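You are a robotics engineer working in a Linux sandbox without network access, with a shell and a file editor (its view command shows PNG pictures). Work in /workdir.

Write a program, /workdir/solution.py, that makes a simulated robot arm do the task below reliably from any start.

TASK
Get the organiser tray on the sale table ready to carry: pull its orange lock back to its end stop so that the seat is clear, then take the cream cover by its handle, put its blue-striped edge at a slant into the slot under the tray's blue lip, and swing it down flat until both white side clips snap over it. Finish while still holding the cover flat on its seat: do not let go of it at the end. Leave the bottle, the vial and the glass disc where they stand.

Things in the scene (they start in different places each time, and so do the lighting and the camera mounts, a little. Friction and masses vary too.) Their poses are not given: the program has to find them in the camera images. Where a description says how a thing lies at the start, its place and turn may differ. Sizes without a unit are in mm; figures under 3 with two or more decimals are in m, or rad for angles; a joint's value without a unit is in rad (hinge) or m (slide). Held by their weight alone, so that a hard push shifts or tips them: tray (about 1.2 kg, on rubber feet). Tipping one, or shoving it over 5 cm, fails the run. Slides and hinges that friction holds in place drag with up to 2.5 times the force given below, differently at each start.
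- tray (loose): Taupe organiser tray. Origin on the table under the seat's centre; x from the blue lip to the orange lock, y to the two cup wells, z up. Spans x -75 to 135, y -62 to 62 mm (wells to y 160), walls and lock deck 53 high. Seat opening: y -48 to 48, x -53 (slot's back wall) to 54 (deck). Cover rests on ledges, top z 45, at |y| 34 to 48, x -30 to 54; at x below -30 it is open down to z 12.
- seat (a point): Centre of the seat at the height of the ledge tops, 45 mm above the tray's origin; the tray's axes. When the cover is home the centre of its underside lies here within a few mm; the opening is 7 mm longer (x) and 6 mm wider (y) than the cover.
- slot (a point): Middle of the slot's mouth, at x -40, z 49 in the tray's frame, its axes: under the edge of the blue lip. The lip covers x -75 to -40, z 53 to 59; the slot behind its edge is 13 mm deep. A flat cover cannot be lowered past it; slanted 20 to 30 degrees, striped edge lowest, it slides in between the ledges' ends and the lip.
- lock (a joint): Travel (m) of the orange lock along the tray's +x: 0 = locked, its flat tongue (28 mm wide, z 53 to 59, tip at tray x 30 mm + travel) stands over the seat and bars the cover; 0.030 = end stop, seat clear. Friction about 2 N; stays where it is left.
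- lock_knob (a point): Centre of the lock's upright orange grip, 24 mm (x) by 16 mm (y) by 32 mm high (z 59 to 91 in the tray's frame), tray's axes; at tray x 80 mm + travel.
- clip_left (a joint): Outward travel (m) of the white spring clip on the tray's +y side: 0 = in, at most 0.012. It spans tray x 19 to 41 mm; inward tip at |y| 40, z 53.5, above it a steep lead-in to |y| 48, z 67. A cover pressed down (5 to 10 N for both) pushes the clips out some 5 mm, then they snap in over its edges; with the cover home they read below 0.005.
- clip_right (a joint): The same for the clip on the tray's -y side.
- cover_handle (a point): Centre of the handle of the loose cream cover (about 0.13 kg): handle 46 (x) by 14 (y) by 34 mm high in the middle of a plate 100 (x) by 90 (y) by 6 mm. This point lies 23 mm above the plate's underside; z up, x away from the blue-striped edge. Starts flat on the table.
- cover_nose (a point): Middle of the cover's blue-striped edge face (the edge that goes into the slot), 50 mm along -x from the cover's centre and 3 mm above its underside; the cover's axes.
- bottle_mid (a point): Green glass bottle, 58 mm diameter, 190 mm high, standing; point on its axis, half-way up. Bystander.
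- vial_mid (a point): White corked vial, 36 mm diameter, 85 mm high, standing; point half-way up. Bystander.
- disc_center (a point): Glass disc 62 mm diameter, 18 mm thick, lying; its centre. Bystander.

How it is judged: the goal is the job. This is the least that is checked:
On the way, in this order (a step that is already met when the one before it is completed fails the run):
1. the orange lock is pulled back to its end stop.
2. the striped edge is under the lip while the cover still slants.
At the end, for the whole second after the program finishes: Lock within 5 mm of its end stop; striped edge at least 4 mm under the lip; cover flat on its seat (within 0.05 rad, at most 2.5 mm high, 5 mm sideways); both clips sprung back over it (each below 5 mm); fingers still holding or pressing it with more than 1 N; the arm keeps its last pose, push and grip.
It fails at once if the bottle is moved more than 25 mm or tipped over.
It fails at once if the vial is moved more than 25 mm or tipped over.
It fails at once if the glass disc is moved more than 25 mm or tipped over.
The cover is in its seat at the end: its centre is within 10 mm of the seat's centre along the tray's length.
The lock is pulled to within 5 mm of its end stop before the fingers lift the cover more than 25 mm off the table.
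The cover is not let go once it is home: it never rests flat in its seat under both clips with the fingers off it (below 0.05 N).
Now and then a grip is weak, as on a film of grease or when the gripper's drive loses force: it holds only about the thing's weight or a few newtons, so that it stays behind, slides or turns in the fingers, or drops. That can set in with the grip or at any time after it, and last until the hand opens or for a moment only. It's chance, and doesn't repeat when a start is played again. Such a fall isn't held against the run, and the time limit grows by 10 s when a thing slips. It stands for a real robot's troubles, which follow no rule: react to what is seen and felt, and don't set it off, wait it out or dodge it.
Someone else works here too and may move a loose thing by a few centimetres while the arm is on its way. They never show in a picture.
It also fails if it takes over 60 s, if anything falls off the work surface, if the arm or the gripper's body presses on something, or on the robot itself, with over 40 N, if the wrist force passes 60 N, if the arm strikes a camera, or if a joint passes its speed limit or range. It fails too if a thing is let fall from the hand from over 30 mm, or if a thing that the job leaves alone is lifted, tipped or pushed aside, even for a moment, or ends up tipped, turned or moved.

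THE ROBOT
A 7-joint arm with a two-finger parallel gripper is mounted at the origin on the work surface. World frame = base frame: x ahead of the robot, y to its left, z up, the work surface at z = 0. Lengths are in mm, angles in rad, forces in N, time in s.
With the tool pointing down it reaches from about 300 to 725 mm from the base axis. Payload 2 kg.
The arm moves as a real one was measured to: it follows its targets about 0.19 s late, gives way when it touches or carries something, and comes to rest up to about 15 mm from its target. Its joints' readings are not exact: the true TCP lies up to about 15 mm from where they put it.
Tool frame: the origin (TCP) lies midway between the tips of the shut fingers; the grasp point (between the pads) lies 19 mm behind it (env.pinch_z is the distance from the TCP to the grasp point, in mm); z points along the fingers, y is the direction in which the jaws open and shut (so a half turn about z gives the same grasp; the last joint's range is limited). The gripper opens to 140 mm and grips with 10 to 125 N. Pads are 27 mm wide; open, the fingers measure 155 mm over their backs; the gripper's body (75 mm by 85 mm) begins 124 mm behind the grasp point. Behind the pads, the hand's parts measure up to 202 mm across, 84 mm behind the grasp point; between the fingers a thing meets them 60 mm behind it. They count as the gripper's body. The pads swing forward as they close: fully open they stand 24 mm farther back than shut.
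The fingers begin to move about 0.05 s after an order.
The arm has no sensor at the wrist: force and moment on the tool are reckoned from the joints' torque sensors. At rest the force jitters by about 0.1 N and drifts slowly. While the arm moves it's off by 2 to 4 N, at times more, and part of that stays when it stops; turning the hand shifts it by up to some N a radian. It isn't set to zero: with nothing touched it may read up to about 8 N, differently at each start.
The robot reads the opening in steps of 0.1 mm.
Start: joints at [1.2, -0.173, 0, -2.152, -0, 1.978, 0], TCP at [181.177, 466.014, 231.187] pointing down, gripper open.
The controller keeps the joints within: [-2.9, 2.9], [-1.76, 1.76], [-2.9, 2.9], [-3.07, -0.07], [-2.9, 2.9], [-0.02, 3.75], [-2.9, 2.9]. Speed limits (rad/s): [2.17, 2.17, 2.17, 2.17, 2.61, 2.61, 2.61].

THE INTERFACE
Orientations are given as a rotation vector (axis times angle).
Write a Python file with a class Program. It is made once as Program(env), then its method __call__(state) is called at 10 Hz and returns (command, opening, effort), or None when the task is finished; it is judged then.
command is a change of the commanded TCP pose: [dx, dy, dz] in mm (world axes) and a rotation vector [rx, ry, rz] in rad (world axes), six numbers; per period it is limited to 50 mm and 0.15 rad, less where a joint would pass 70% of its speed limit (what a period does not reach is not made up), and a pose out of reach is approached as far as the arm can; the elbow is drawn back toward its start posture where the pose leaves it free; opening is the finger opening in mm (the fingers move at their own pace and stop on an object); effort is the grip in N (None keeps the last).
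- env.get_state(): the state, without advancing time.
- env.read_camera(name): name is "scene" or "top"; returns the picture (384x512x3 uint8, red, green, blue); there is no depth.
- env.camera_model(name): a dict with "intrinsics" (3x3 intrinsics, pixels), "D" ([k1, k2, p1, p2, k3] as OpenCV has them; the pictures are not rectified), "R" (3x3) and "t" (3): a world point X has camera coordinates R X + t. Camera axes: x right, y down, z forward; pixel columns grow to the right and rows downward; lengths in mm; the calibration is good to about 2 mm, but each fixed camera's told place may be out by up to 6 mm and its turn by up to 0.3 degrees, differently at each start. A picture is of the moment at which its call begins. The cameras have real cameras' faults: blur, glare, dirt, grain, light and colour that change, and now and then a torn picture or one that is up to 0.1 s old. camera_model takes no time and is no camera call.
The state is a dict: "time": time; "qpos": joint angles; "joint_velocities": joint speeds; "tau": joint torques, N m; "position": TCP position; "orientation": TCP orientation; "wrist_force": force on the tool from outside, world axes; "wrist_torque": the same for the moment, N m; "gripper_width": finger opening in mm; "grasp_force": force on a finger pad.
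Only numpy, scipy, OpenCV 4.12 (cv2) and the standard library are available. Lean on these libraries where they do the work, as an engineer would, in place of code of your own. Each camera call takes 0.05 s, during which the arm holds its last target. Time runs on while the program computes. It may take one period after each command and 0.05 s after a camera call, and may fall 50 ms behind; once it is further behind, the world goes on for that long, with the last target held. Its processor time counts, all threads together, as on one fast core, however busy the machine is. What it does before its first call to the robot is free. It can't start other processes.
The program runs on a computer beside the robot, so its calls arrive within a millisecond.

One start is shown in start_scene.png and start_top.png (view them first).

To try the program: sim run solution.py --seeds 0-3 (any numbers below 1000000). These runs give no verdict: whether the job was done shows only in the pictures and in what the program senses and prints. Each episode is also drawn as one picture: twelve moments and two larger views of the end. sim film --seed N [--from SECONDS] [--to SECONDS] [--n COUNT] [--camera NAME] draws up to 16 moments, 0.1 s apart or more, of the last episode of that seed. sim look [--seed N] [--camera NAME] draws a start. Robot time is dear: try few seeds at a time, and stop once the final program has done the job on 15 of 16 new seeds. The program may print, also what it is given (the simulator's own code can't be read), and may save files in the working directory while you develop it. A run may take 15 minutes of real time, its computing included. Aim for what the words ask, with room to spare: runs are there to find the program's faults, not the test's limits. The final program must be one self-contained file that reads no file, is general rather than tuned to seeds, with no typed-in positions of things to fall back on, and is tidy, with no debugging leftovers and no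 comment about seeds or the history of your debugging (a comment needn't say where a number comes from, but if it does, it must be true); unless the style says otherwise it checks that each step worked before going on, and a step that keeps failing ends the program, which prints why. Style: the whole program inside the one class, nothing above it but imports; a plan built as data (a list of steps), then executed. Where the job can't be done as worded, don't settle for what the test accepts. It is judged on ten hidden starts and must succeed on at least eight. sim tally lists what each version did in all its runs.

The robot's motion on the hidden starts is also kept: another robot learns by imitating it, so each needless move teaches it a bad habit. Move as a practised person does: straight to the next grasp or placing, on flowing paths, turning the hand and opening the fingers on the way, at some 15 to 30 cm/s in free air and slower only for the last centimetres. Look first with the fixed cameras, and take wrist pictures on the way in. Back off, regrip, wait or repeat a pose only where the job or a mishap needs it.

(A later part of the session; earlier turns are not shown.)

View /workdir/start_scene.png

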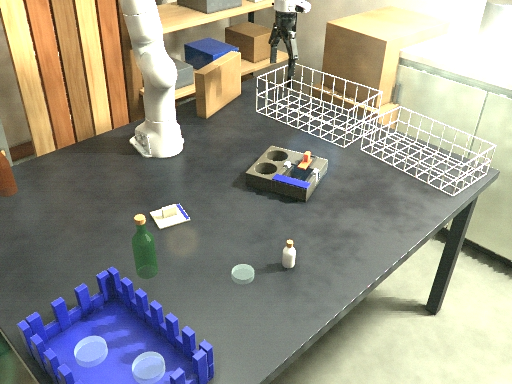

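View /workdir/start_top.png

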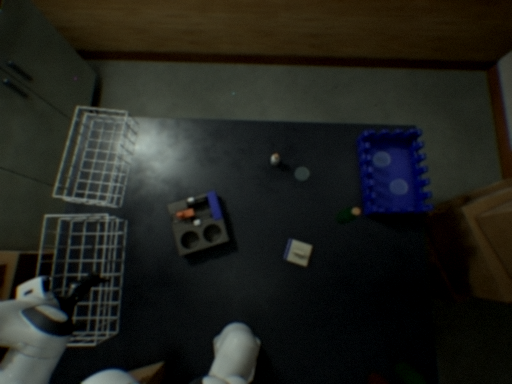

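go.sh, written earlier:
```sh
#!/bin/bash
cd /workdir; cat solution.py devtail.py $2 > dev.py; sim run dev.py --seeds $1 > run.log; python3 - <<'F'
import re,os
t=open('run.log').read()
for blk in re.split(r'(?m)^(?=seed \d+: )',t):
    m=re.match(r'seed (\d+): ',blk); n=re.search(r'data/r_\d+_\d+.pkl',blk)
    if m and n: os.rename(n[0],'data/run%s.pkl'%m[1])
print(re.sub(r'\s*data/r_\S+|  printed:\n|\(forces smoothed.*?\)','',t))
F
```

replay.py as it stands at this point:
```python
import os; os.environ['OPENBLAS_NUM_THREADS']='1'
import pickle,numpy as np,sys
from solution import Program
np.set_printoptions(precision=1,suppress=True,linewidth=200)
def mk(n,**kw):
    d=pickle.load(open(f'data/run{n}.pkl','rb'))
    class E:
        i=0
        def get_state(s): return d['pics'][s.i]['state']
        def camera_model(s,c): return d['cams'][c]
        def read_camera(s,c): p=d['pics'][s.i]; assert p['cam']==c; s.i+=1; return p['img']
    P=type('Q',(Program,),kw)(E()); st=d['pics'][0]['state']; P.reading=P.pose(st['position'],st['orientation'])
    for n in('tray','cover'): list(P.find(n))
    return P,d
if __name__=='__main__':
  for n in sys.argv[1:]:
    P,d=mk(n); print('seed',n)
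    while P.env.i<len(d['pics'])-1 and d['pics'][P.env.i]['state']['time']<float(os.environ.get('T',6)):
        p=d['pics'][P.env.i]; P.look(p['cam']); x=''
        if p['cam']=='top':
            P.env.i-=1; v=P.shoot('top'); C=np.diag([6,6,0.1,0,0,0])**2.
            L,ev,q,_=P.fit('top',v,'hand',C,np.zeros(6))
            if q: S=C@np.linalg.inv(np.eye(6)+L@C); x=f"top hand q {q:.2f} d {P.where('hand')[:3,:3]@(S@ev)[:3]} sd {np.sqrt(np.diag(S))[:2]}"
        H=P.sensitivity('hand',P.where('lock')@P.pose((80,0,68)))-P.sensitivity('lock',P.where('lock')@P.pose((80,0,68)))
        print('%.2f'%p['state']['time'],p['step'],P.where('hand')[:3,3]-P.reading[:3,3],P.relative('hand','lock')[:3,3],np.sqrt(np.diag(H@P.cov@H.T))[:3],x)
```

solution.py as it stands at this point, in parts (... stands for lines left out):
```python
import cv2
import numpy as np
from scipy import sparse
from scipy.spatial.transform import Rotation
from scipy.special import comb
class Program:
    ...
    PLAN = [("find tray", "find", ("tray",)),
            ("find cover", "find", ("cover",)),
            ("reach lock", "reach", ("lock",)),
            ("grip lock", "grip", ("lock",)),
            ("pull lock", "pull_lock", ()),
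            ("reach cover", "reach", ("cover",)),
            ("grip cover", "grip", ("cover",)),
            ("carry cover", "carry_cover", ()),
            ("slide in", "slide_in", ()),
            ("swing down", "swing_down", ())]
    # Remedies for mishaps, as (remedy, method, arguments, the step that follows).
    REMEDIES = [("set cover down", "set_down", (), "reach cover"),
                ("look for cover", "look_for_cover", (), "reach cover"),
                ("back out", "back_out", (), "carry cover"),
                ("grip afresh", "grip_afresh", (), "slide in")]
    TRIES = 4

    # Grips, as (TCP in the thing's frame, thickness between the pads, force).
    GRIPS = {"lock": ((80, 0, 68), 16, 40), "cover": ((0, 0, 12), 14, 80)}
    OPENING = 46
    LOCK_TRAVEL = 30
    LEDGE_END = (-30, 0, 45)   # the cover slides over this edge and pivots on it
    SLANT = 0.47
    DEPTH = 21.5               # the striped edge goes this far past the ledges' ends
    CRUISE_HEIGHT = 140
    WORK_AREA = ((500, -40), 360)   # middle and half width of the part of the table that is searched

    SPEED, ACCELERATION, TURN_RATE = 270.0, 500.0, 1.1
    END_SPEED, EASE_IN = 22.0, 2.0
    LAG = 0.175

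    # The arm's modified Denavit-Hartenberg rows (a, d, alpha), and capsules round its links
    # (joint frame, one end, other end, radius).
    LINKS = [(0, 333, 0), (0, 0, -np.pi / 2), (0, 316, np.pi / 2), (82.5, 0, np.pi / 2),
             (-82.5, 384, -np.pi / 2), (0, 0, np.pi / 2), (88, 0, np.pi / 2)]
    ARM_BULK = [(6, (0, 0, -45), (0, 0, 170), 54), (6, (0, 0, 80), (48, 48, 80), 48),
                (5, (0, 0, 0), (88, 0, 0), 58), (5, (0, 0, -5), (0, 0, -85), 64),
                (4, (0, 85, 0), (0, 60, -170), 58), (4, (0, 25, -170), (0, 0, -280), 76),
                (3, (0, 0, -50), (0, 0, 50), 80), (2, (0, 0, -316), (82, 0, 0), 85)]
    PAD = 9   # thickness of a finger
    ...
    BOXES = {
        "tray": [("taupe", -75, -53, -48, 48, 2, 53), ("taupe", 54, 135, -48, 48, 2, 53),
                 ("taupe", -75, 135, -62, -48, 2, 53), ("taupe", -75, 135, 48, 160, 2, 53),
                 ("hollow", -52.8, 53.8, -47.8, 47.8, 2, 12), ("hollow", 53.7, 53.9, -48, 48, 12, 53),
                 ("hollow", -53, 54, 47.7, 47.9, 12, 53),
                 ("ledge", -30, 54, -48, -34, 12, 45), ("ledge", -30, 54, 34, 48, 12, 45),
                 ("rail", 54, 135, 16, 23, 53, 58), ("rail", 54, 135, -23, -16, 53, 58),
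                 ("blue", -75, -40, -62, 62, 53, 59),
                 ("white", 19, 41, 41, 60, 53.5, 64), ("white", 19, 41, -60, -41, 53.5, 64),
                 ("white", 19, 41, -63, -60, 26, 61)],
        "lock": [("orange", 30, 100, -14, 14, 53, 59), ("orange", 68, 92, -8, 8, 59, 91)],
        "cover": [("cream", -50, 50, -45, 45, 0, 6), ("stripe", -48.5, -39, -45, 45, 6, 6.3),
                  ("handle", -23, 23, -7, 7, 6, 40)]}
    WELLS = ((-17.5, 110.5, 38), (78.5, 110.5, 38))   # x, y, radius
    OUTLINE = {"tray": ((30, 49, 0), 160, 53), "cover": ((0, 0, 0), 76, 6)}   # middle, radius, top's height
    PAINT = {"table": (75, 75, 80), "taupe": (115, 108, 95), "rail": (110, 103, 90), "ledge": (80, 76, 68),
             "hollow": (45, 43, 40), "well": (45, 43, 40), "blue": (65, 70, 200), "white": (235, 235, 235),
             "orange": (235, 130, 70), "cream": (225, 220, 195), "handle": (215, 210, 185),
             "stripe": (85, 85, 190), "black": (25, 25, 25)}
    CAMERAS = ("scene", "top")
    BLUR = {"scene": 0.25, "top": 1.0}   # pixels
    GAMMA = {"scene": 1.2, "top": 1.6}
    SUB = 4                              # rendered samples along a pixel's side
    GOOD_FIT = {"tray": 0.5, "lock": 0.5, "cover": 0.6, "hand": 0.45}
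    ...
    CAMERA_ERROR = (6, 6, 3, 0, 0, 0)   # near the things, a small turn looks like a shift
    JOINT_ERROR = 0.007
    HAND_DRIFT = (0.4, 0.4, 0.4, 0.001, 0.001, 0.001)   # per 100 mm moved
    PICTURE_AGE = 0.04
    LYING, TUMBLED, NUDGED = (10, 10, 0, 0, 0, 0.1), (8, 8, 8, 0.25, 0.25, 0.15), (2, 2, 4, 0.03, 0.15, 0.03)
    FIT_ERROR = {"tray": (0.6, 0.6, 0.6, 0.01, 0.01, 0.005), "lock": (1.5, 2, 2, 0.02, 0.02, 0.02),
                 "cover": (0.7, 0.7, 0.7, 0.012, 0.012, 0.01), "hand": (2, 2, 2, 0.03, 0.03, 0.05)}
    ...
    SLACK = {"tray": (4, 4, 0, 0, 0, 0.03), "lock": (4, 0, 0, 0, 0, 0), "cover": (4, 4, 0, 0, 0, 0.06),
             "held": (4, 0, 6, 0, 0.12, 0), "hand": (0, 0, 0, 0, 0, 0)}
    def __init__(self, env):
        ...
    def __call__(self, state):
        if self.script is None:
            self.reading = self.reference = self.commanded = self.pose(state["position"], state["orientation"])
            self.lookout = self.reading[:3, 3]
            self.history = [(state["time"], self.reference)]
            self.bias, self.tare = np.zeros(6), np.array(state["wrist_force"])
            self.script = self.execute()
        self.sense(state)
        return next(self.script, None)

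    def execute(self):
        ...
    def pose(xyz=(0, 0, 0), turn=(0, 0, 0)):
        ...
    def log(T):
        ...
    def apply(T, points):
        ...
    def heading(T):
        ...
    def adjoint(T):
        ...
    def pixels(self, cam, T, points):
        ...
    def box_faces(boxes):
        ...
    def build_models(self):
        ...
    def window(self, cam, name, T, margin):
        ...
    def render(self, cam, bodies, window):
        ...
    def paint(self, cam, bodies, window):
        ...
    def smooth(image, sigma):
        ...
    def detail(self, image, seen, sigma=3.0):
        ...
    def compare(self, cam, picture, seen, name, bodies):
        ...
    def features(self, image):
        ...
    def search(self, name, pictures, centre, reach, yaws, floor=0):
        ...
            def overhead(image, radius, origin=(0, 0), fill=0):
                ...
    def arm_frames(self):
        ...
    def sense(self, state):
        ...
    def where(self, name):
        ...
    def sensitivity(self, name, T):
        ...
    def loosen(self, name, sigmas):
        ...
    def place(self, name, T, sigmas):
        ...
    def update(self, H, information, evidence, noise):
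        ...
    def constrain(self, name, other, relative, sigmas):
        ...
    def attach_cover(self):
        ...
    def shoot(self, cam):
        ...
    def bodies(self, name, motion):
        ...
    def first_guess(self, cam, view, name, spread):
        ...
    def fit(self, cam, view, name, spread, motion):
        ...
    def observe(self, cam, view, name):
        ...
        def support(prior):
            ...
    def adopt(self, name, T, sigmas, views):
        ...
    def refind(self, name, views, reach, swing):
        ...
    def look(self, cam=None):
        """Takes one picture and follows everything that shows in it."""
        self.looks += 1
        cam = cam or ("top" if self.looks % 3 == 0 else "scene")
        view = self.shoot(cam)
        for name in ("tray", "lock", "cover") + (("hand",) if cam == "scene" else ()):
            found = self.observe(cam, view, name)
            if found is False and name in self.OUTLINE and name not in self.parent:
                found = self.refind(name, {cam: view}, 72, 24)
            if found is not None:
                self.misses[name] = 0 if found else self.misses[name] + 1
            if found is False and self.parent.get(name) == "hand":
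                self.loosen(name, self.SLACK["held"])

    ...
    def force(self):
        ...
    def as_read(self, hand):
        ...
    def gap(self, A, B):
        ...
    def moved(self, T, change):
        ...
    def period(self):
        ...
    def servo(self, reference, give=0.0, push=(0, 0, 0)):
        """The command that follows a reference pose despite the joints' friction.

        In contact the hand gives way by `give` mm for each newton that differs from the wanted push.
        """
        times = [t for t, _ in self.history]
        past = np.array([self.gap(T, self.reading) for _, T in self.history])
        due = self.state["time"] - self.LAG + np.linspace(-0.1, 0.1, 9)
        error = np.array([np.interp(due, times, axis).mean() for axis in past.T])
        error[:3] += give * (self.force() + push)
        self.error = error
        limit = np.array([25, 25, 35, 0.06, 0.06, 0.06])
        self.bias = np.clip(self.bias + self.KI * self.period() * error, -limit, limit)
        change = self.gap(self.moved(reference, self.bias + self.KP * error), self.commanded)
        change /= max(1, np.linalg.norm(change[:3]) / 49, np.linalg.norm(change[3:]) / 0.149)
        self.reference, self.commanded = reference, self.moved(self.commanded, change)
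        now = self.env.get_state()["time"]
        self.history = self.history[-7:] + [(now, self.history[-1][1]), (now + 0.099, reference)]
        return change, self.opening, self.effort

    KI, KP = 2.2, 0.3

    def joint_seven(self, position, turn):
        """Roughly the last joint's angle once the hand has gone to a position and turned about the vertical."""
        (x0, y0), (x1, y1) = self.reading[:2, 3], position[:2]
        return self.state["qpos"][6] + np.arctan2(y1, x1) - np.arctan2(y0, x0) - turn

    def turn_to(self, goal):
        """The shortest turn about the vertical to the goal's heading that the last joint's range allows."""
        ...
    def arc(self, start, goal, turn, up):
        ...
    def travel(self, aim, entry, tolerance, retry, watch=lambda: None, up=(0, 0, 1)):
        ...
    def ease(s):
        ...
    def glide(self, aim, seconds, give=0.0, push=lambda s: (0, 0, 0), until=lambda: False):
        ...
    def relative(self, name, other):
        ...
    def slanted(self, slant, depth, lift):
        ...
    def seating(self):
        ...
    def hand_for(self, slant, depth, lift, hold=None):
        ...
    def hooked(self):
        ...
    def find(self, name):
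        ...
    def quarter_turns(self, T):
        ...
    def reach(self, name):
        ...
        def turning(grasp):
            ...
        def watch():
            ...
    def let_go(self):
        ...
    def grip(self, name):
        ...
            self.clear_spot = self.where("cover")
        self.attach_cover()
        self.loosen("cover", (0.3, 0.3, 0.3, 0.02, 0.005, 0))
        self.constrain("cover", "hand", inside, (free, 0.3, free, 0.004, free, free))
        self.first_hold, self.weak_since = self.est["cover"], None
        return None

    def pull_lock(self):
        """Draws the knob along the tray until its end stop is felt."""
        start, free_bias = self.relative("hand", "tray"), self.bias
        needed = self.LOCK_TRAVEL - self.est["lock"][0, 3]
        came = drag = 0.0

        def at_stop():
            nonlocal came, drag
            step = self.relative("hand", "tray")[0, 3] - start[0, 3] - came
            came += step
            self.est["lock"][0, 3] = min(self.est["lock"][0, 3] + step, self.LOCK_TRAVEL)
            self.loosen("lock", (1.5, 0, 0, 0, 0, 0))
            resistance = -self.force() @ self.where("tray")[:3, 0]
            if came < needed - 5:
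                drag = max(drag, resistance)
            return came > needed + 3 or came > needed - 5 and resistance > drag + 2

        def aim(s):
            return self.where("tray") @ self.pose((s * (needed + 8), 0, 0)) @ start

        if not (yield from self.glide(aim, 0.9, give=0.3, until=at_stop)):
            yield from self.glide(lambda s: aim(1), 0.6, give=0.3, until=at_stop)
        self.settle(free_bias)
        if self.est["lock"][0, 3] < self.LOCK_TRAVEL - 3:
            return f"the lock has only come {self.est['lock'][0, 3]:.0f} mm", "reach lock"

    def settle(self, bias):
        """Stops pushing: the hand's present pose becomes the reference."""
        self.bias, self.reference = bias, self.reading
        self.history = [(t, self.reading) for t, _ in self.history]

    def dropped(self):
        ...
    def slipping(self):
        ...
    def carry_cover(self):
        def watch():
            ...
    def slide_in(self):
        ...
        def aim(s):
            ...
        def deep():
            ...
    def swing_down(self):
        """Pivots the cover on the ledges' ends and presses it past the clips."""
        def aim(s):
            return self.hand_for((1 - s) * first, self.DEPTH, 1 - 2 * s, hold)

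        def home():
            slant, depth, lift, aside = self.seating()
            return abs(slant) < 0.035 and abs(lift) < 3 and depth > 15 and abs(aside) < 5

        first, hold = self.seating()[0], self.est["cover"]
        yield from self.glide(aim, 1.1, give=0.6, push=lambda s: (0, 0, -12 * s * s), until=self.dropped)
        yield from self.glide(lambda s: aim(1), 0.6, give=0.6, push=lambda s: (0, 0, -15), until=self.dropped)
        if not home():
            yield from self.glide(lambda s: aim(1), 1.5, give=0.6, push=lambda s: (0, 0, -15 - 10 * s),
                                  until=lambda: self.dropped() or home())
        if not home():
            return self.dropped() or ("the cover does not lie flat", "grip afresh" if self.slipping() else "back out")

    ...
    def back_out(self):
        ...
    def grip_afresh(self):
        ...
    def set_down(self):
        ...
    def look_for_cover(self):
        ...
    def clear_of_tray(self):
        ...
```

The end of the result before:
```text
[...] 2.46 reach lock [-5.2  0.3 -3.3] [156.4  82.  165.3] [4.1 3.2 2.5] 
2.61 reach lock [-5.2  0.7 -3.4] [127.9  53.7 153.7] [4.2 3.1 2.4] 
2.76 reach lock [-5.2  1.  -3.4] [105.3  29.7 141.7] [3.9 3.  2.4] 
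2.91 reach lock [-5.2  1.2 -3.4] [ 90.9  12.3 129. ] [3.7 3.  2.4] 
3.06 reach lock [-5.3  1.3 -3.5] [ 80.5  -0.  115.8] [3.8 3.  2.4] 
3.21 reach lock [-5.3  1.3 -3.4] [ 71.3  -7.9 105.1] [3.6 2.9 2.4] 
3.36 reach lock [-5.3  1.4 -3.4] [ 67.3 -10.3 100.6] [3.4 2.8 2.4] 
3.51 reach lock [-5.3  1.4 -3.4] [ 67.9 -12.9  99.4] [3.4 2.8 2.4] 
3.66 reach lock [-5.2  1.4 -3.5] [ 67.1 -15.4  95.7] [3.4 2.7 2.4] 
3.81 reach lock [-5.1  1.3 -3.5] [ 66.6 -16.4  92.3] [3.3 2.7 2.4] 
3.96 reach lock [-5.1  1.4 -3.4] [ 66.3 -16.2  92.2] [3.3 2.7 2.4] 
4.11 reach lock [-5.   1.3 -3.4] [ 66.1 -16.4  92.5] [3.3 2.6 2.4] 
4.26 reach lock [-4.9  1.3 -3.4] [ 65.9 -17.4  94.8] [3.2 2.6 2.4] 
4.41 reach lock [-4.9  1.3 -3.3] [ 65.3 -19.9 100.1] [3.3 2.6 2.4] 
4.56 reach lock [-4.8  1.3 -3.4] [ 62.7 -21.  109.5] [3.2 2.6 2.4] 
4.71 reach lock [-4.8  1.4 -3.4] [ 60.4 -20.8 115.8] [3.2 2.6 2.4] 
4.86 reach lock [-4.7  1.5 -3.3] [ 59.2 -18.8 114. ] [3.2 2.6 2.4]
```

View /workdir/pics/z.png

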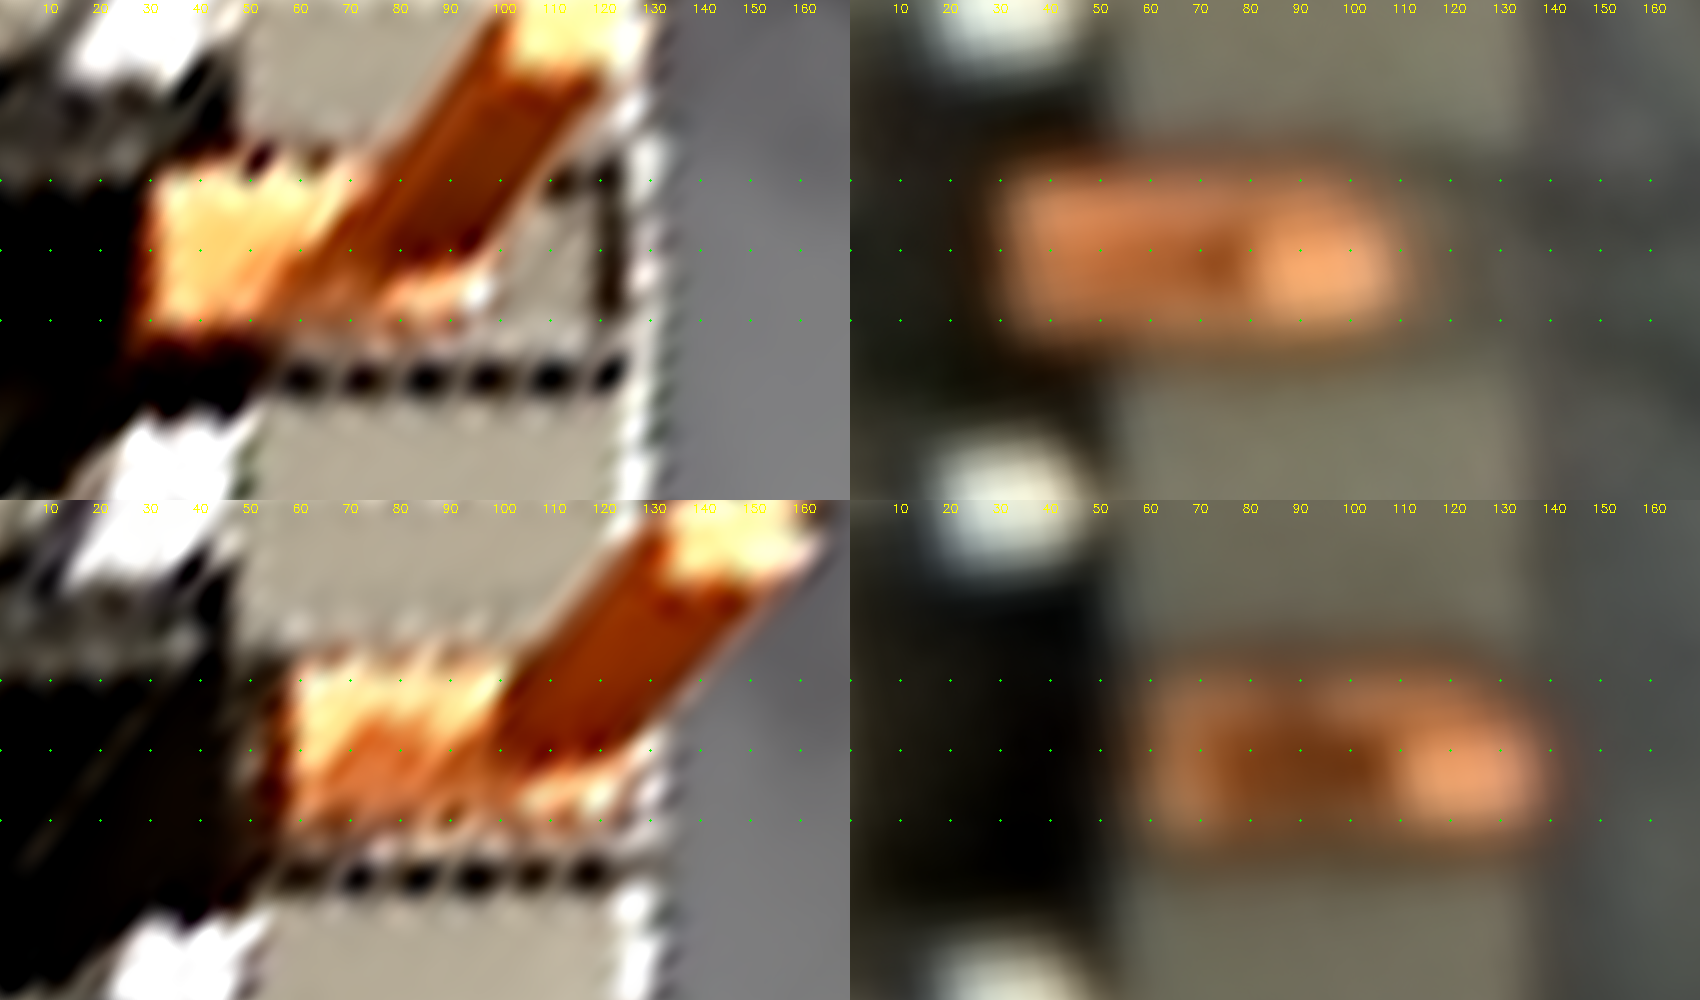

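```bash
cd /workdir; python3 - <<'E'
s=open('solution.py').read()
def rep(a,b,n=1):
    global s
    assert s.count(a)>=1,a
    s=s.replace(a,b)
def cut(a,b,new):
    global s
    i=s.index(a); j=s.index(b,i) if b else len(s); s=s[:i]+new+s[j:]
rep('("orange", 30, 100,','("orange", 30, 95,')
rep('''                 ("blue", -75,''','''                 ("rail", 126, 135, -16, 16, 53, 58), ("blue", -75,''')
rep("OPENING = 46","OPENING = 54")
rep("self.moved(reference, self.bias + self.KP * error)","self.moved(reference, self.bias + self.KP * error + lean)")
rep("        change = self.gap(self.moved(reference,","        lean = np.r_[push, 0, 0, 0] / self.STIFFNESS\n        change = self.gap(self.moved(reference,")
rep("    LAG = 0.175\n","    LAG, STIFFNESS = 0.175, 1.2   # the arm's, s and N/mm\n    KI, KP = 2.2, 0.3\n")
rep("    KI, KP = 2.2, 0.3\n\n    def joint","    def joint")
rep('''        self.sense(state)
        return next''','''        self.sense(state)
        self.looked = False
        return next''')
rep('''        """Takes one picture and follows everything that shows in it."""
''','''        """Takes one picture, at most one for each command, and follows everything that shows in it."""
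        if self.looked:
            return
        self.looked = True
''')
cut("    def pull_lock(","    def settle(",'''    def pull_lock(self):
        """Draws the knob along the tray to its end stop, and hardly farther, as the tray slides easily."""
        tray, start, free_bias = self.where("tray"), self.as_read(self.where("hand")), self.bias
        along = tray[:3, 0]
        needed = self.LOCK_TRAVEL - np.clip(self.est["lock"][0, 3], 0, self.LOCK_TRAVEL - 4)
        came = 0.0

        def arrived():
            nonlocal came
            step = self.gap(self.reading, start)[:3] @ along - came
            came += step
            self.est["lock"] = self.pose((min(self.est["lock"][0, 3] + step, self.LOCK_TRAVEL), 0, 0))
            self.loosen("lock", (1.5, 0, 0, 0, 0, 0))
            return came > needed + 1 or came > needed - 4 and -self.force() @ along > 7.5

        def aim(s):
            return self.pose(s * (needed + 3) * along) @ hand

        hand = self.where("hand")
        if not (yield from self.glide(aim, 0.8, give=0.2, push=lambda s: 2 * along, until=arrived)):
            yield from self.glide(lambda s: aim(1), 1.0, give=0.2, push=lambda s: 2 * along, until=arrived)
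        self.settle(free_bias)
        if self.est["lock"][0, 3] < self.LOCK_TRAVEL - 4:
            return f"the lock has only come {self.est['lock'][0, 3]:.0f} mm", "reach lock"

''')
cut('''        first, hold = self.seating()[0]''','''        if not home():
            return''','''        def press(force):
            return self.where("tray")[:3, :3] @ (-2, 0, -force)

        first, hold = self.seating()[0], self.est["cover"]
        yield from self.glide(aim, 1.1, give=0.6, push=lambda s: press(10 * s**3), until=self.dropped)
        yield from self.glide(lambda s: aim(1), 0.45, give=0.6, push=lambda s: press(10 + 5 * s), until=self.dropped)
        if not home():
            yield from self.glide(lambda s: aim(1), 1.5, give=0.6, push=lambda s: press(15 + 10 * s),
                                  until=lambda: self.dropped() or home())
''')
open('solution.py','w').write(s)
E
sed -i 's/P.look(p\[/P.looked=False;P.look(p[/' replay.py
cat > summ.py <<'E'
import pickle,sys,numpy as np
np.set_printoptions(precision=1,suppress=True,linewidth=250)
for n in sys.argv[1:]:
    d=pickle.load(open(f'data/run{n}.pkl','rb'));L=d['L']
    ch=[i for i in range(1,len(L)) if L[i]['step']!=L[i-1]['step']]
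    print('==',n,' '.join('%s@%.1f'%((L[i]['step'] or 'END').replace(' ','')[:7],L[i]['t']) for i in ch))
    rel=lambda l,a,b:(np.linalg.inv(l['w'][b])@l['w'][a])[:3,3]
    for i in ch:
        a,b=L[i-1],L[i]
        if b['step']=='pull lock': pl=b; print('  knob',rel(a,'hand','lock')-(80,0,68),'->',rel(b,'hand','lock')-(80,0,68),'he',b['w']['hand'][:3,3]-b['reading'][:3,3],'lock %.1f'%b['lock'],end='')
        if a['step']=='pull lock': c=L[min(i+15,len(L)-1)]; print(' end %.1f later %.1f tray moved %.1f maxF %.1f'%(b['lock'],c['lock'],np.linalg.norm((c['w']['tray']-pl['w']['tray'])[:3,3]),max(np.linalg.norm(l['F']) for l in L[:i] if l['t']>pl['t'])))
        if b['step']=='carry cover': print('  inhand',b['inhand'][:3,3],'he',b['w']['hand'][:3,3]-b['reading'][:3,3])
        if b['step'] in('slide in','swing down',None): print('  ',b['step'],'seat',np.array(b['seat'])*[57.3,1,1,1],'F',b['F']@b['w']['tray'][:3,:3],'ih',b['inhand'][:3,3],'%.1f'%np.degrees(np.arcsin(b['inhand'][2,0])),'lock %.1f'%b['lock'],end='\n')
    sl=[l for l in L if l['step']=='slide in']
    if sl: print('   slide maxF',np.abs([l['F']@l['w']['tray'][:3,:3] for l in sl]).max(0),'tray moved %.1f'%np.linalg.norm((L[-1]['w']['tray']-sl[0]['w']['tray'])[:3,3]),'q7',np.ptp([l['state']['qpos'][6] for l in L]).round(1),np.abs([l['state']['qpos'][6] for l in L]).max().round(1),
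       'minq',{k:round(float(np.percentile([o[4] for o in d['O'] if o[2]==k and o[4] is not None],5)),2) for k in('tray','lock','cover','hand')})
E
./go.sh 3-6; python3 summ.py 3 4 5 6
```

```text
seed 3: ran (17.56 s, 0.66 s of it while the program computed)
  peaks : {'wrist_N': 9.18, 'joint_speed': 0.47}; upsets: ['cover was moved 25 mm at 6.6 s']
    Done after 16.1 s: the cover is home and held.
seed 4: stopped at 27.19 s: the program stopped with an error, or used up its computing time (27.19 s, 0.59 s of it while the program computed)
  peaks : {'wrist_N': 23.58, 'joint_speed': 0.53}
    Traceback (most recent call last):
      File "/workdir/dev.py", line 954, in __call__
        n=' pickle.dump(dict(L=s.L,O=s.O,pics=s.pics,K=s.K,cams={c:s.raw.camera_model(c) for c in s.K}),open(n,'wb')); print(n)
                                                           ~~~~~~~~~~~^^^^^^^^^^^^^^^^^^^^^^^^^^^^^^^^^^^^^^^^^^^^^^^^^^^^^^^^^^^^^^^^^^^^^^^^^^^^^^^^^^^^^^^^^^^^^^
    OSError: [Errno 27] File too large
    16.7 s, swing down: the cover does not lie flat
    20.1 s, slide in: the edge is only 7 mm past the ledges
    Done after 27.1 s: the cover is home and held.
seed 5: ran (16.8 s, 0.75 s of it while the program computed)
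  peaks : {'wrist_N': 5.56, 'joint_speed': 0.3}
    5.8 s, pull lock: the lock has only come 25 mm
    9.1 s, pull lock: the lock has only come 19 mm
    12.2 s, pull lock: the lock has only come 20 mm
    15.3 s, pull lock: the lock has only come 21 mm
    Stopped: 'pull lock' cannot be completed.
seed 6: stopped at 58.05 s: the program stopped with an error, or used up its computing time (58.05 s, 1.05 s of it while the program computed)
  peaks : {'wrist_N': 33.36, 'joint_speed': 0.53}
    Traceback (most recent call last):
      File "/workdir/dev.py", line 954, in __call__
        n=' pickle.dump(dict(L=s.L,O=s.O,pics=s.pics,K=s.K,cams={c:s.raw.camera_model(c) for c in s.K}),open(n,'wb')); print(n)
                                                           ~~~~~~~~~~~^^^^^^^^^^^^^^^^^^^^^^^^^^^^^^^^^^^^^^^^^^^^^^^^^^^^^^^^^^^^^^^^^^^^^^^^^^^^^^^^^^^^^^^^^^^^^^
    OSError: [Errno 27] File too large
    5.2 s, pull lock: the lock has only come 26 mm
    9.2 s, pull lock: the lock has only come 25 mm
    25.6 s, swing down: the cover does not lie flat
    31.7 s, swing down: the cover does not lie flat
    37.4 s, swing down: the cover does not lie flat
    38.5 s, carry cover: the grip is giving way
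    41.7 s, reach cover: the cover is out of sight
    Done after 58.0 s: the cover is home and held.
seed 3 drawn, picture: /workdir/pics/film_35_3.png
seed 4 drawn, picture: /workdir/pics/film_35_4.png
seed 5 drawn, picture: /workdir/pics/film_35_5.png
seed 6 drawn, picture: /workdir/pics/film_35_6.png
4 run

== 3 griploc@4.0 pullloc@4.4 reachco@5.5 gripcov@8.6 carryco@9.1 slidein@13.6 swingdo@14.5 END@16.1
  knob [ 0.3 -0.6 -1.1] -> [ 1.2 -0.1 -1.6] he [-4.5  0.9 -3. ] lock 5.5 end 28.2 later 27.4 tray moved 7.1 maxF 6.4
  inhand [ 0.2  0.  13.6] he [-3.   2.5 -3.1]
   slide in seat [26.9 -4.6  6.6 -1.5] F [-0.  -1.  -0.2] ih [-1.  -0.  17.4] 2.0 lock 26.5
   swing down seat [27.  21.   0.4  3.2] F [ 1.6 -0.3  0.9] ih [-1.  -0.  17.4] 2.0 lock 26.6
   None seat [ 0.  22.  -0.2 -2.3] F [ 0.5 -1.1 11.2] ih [-1.  -0.  18.3] 2.1 lock 26.7
   slide maxF [1.2 1.  0.9] tray moved 0.2 q7 3.4 1.8 minq {'tray': 0.76, 'lock': 0.71, 'cover': 0.75, 'hand': 0.5}
Traceback (most recent call last):
  File "/workdir/summ.py", line 4, in <module>
    d=pickle.load(open(f'data/run{n}.pkl','rb'));L=d['L']
                  ~~~~^^^^^^^^^^^^^^^^^^^^^^^^^
FileNotFoundError: [Errno 2] No such file or directory: 'data/run4.pkl'
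```

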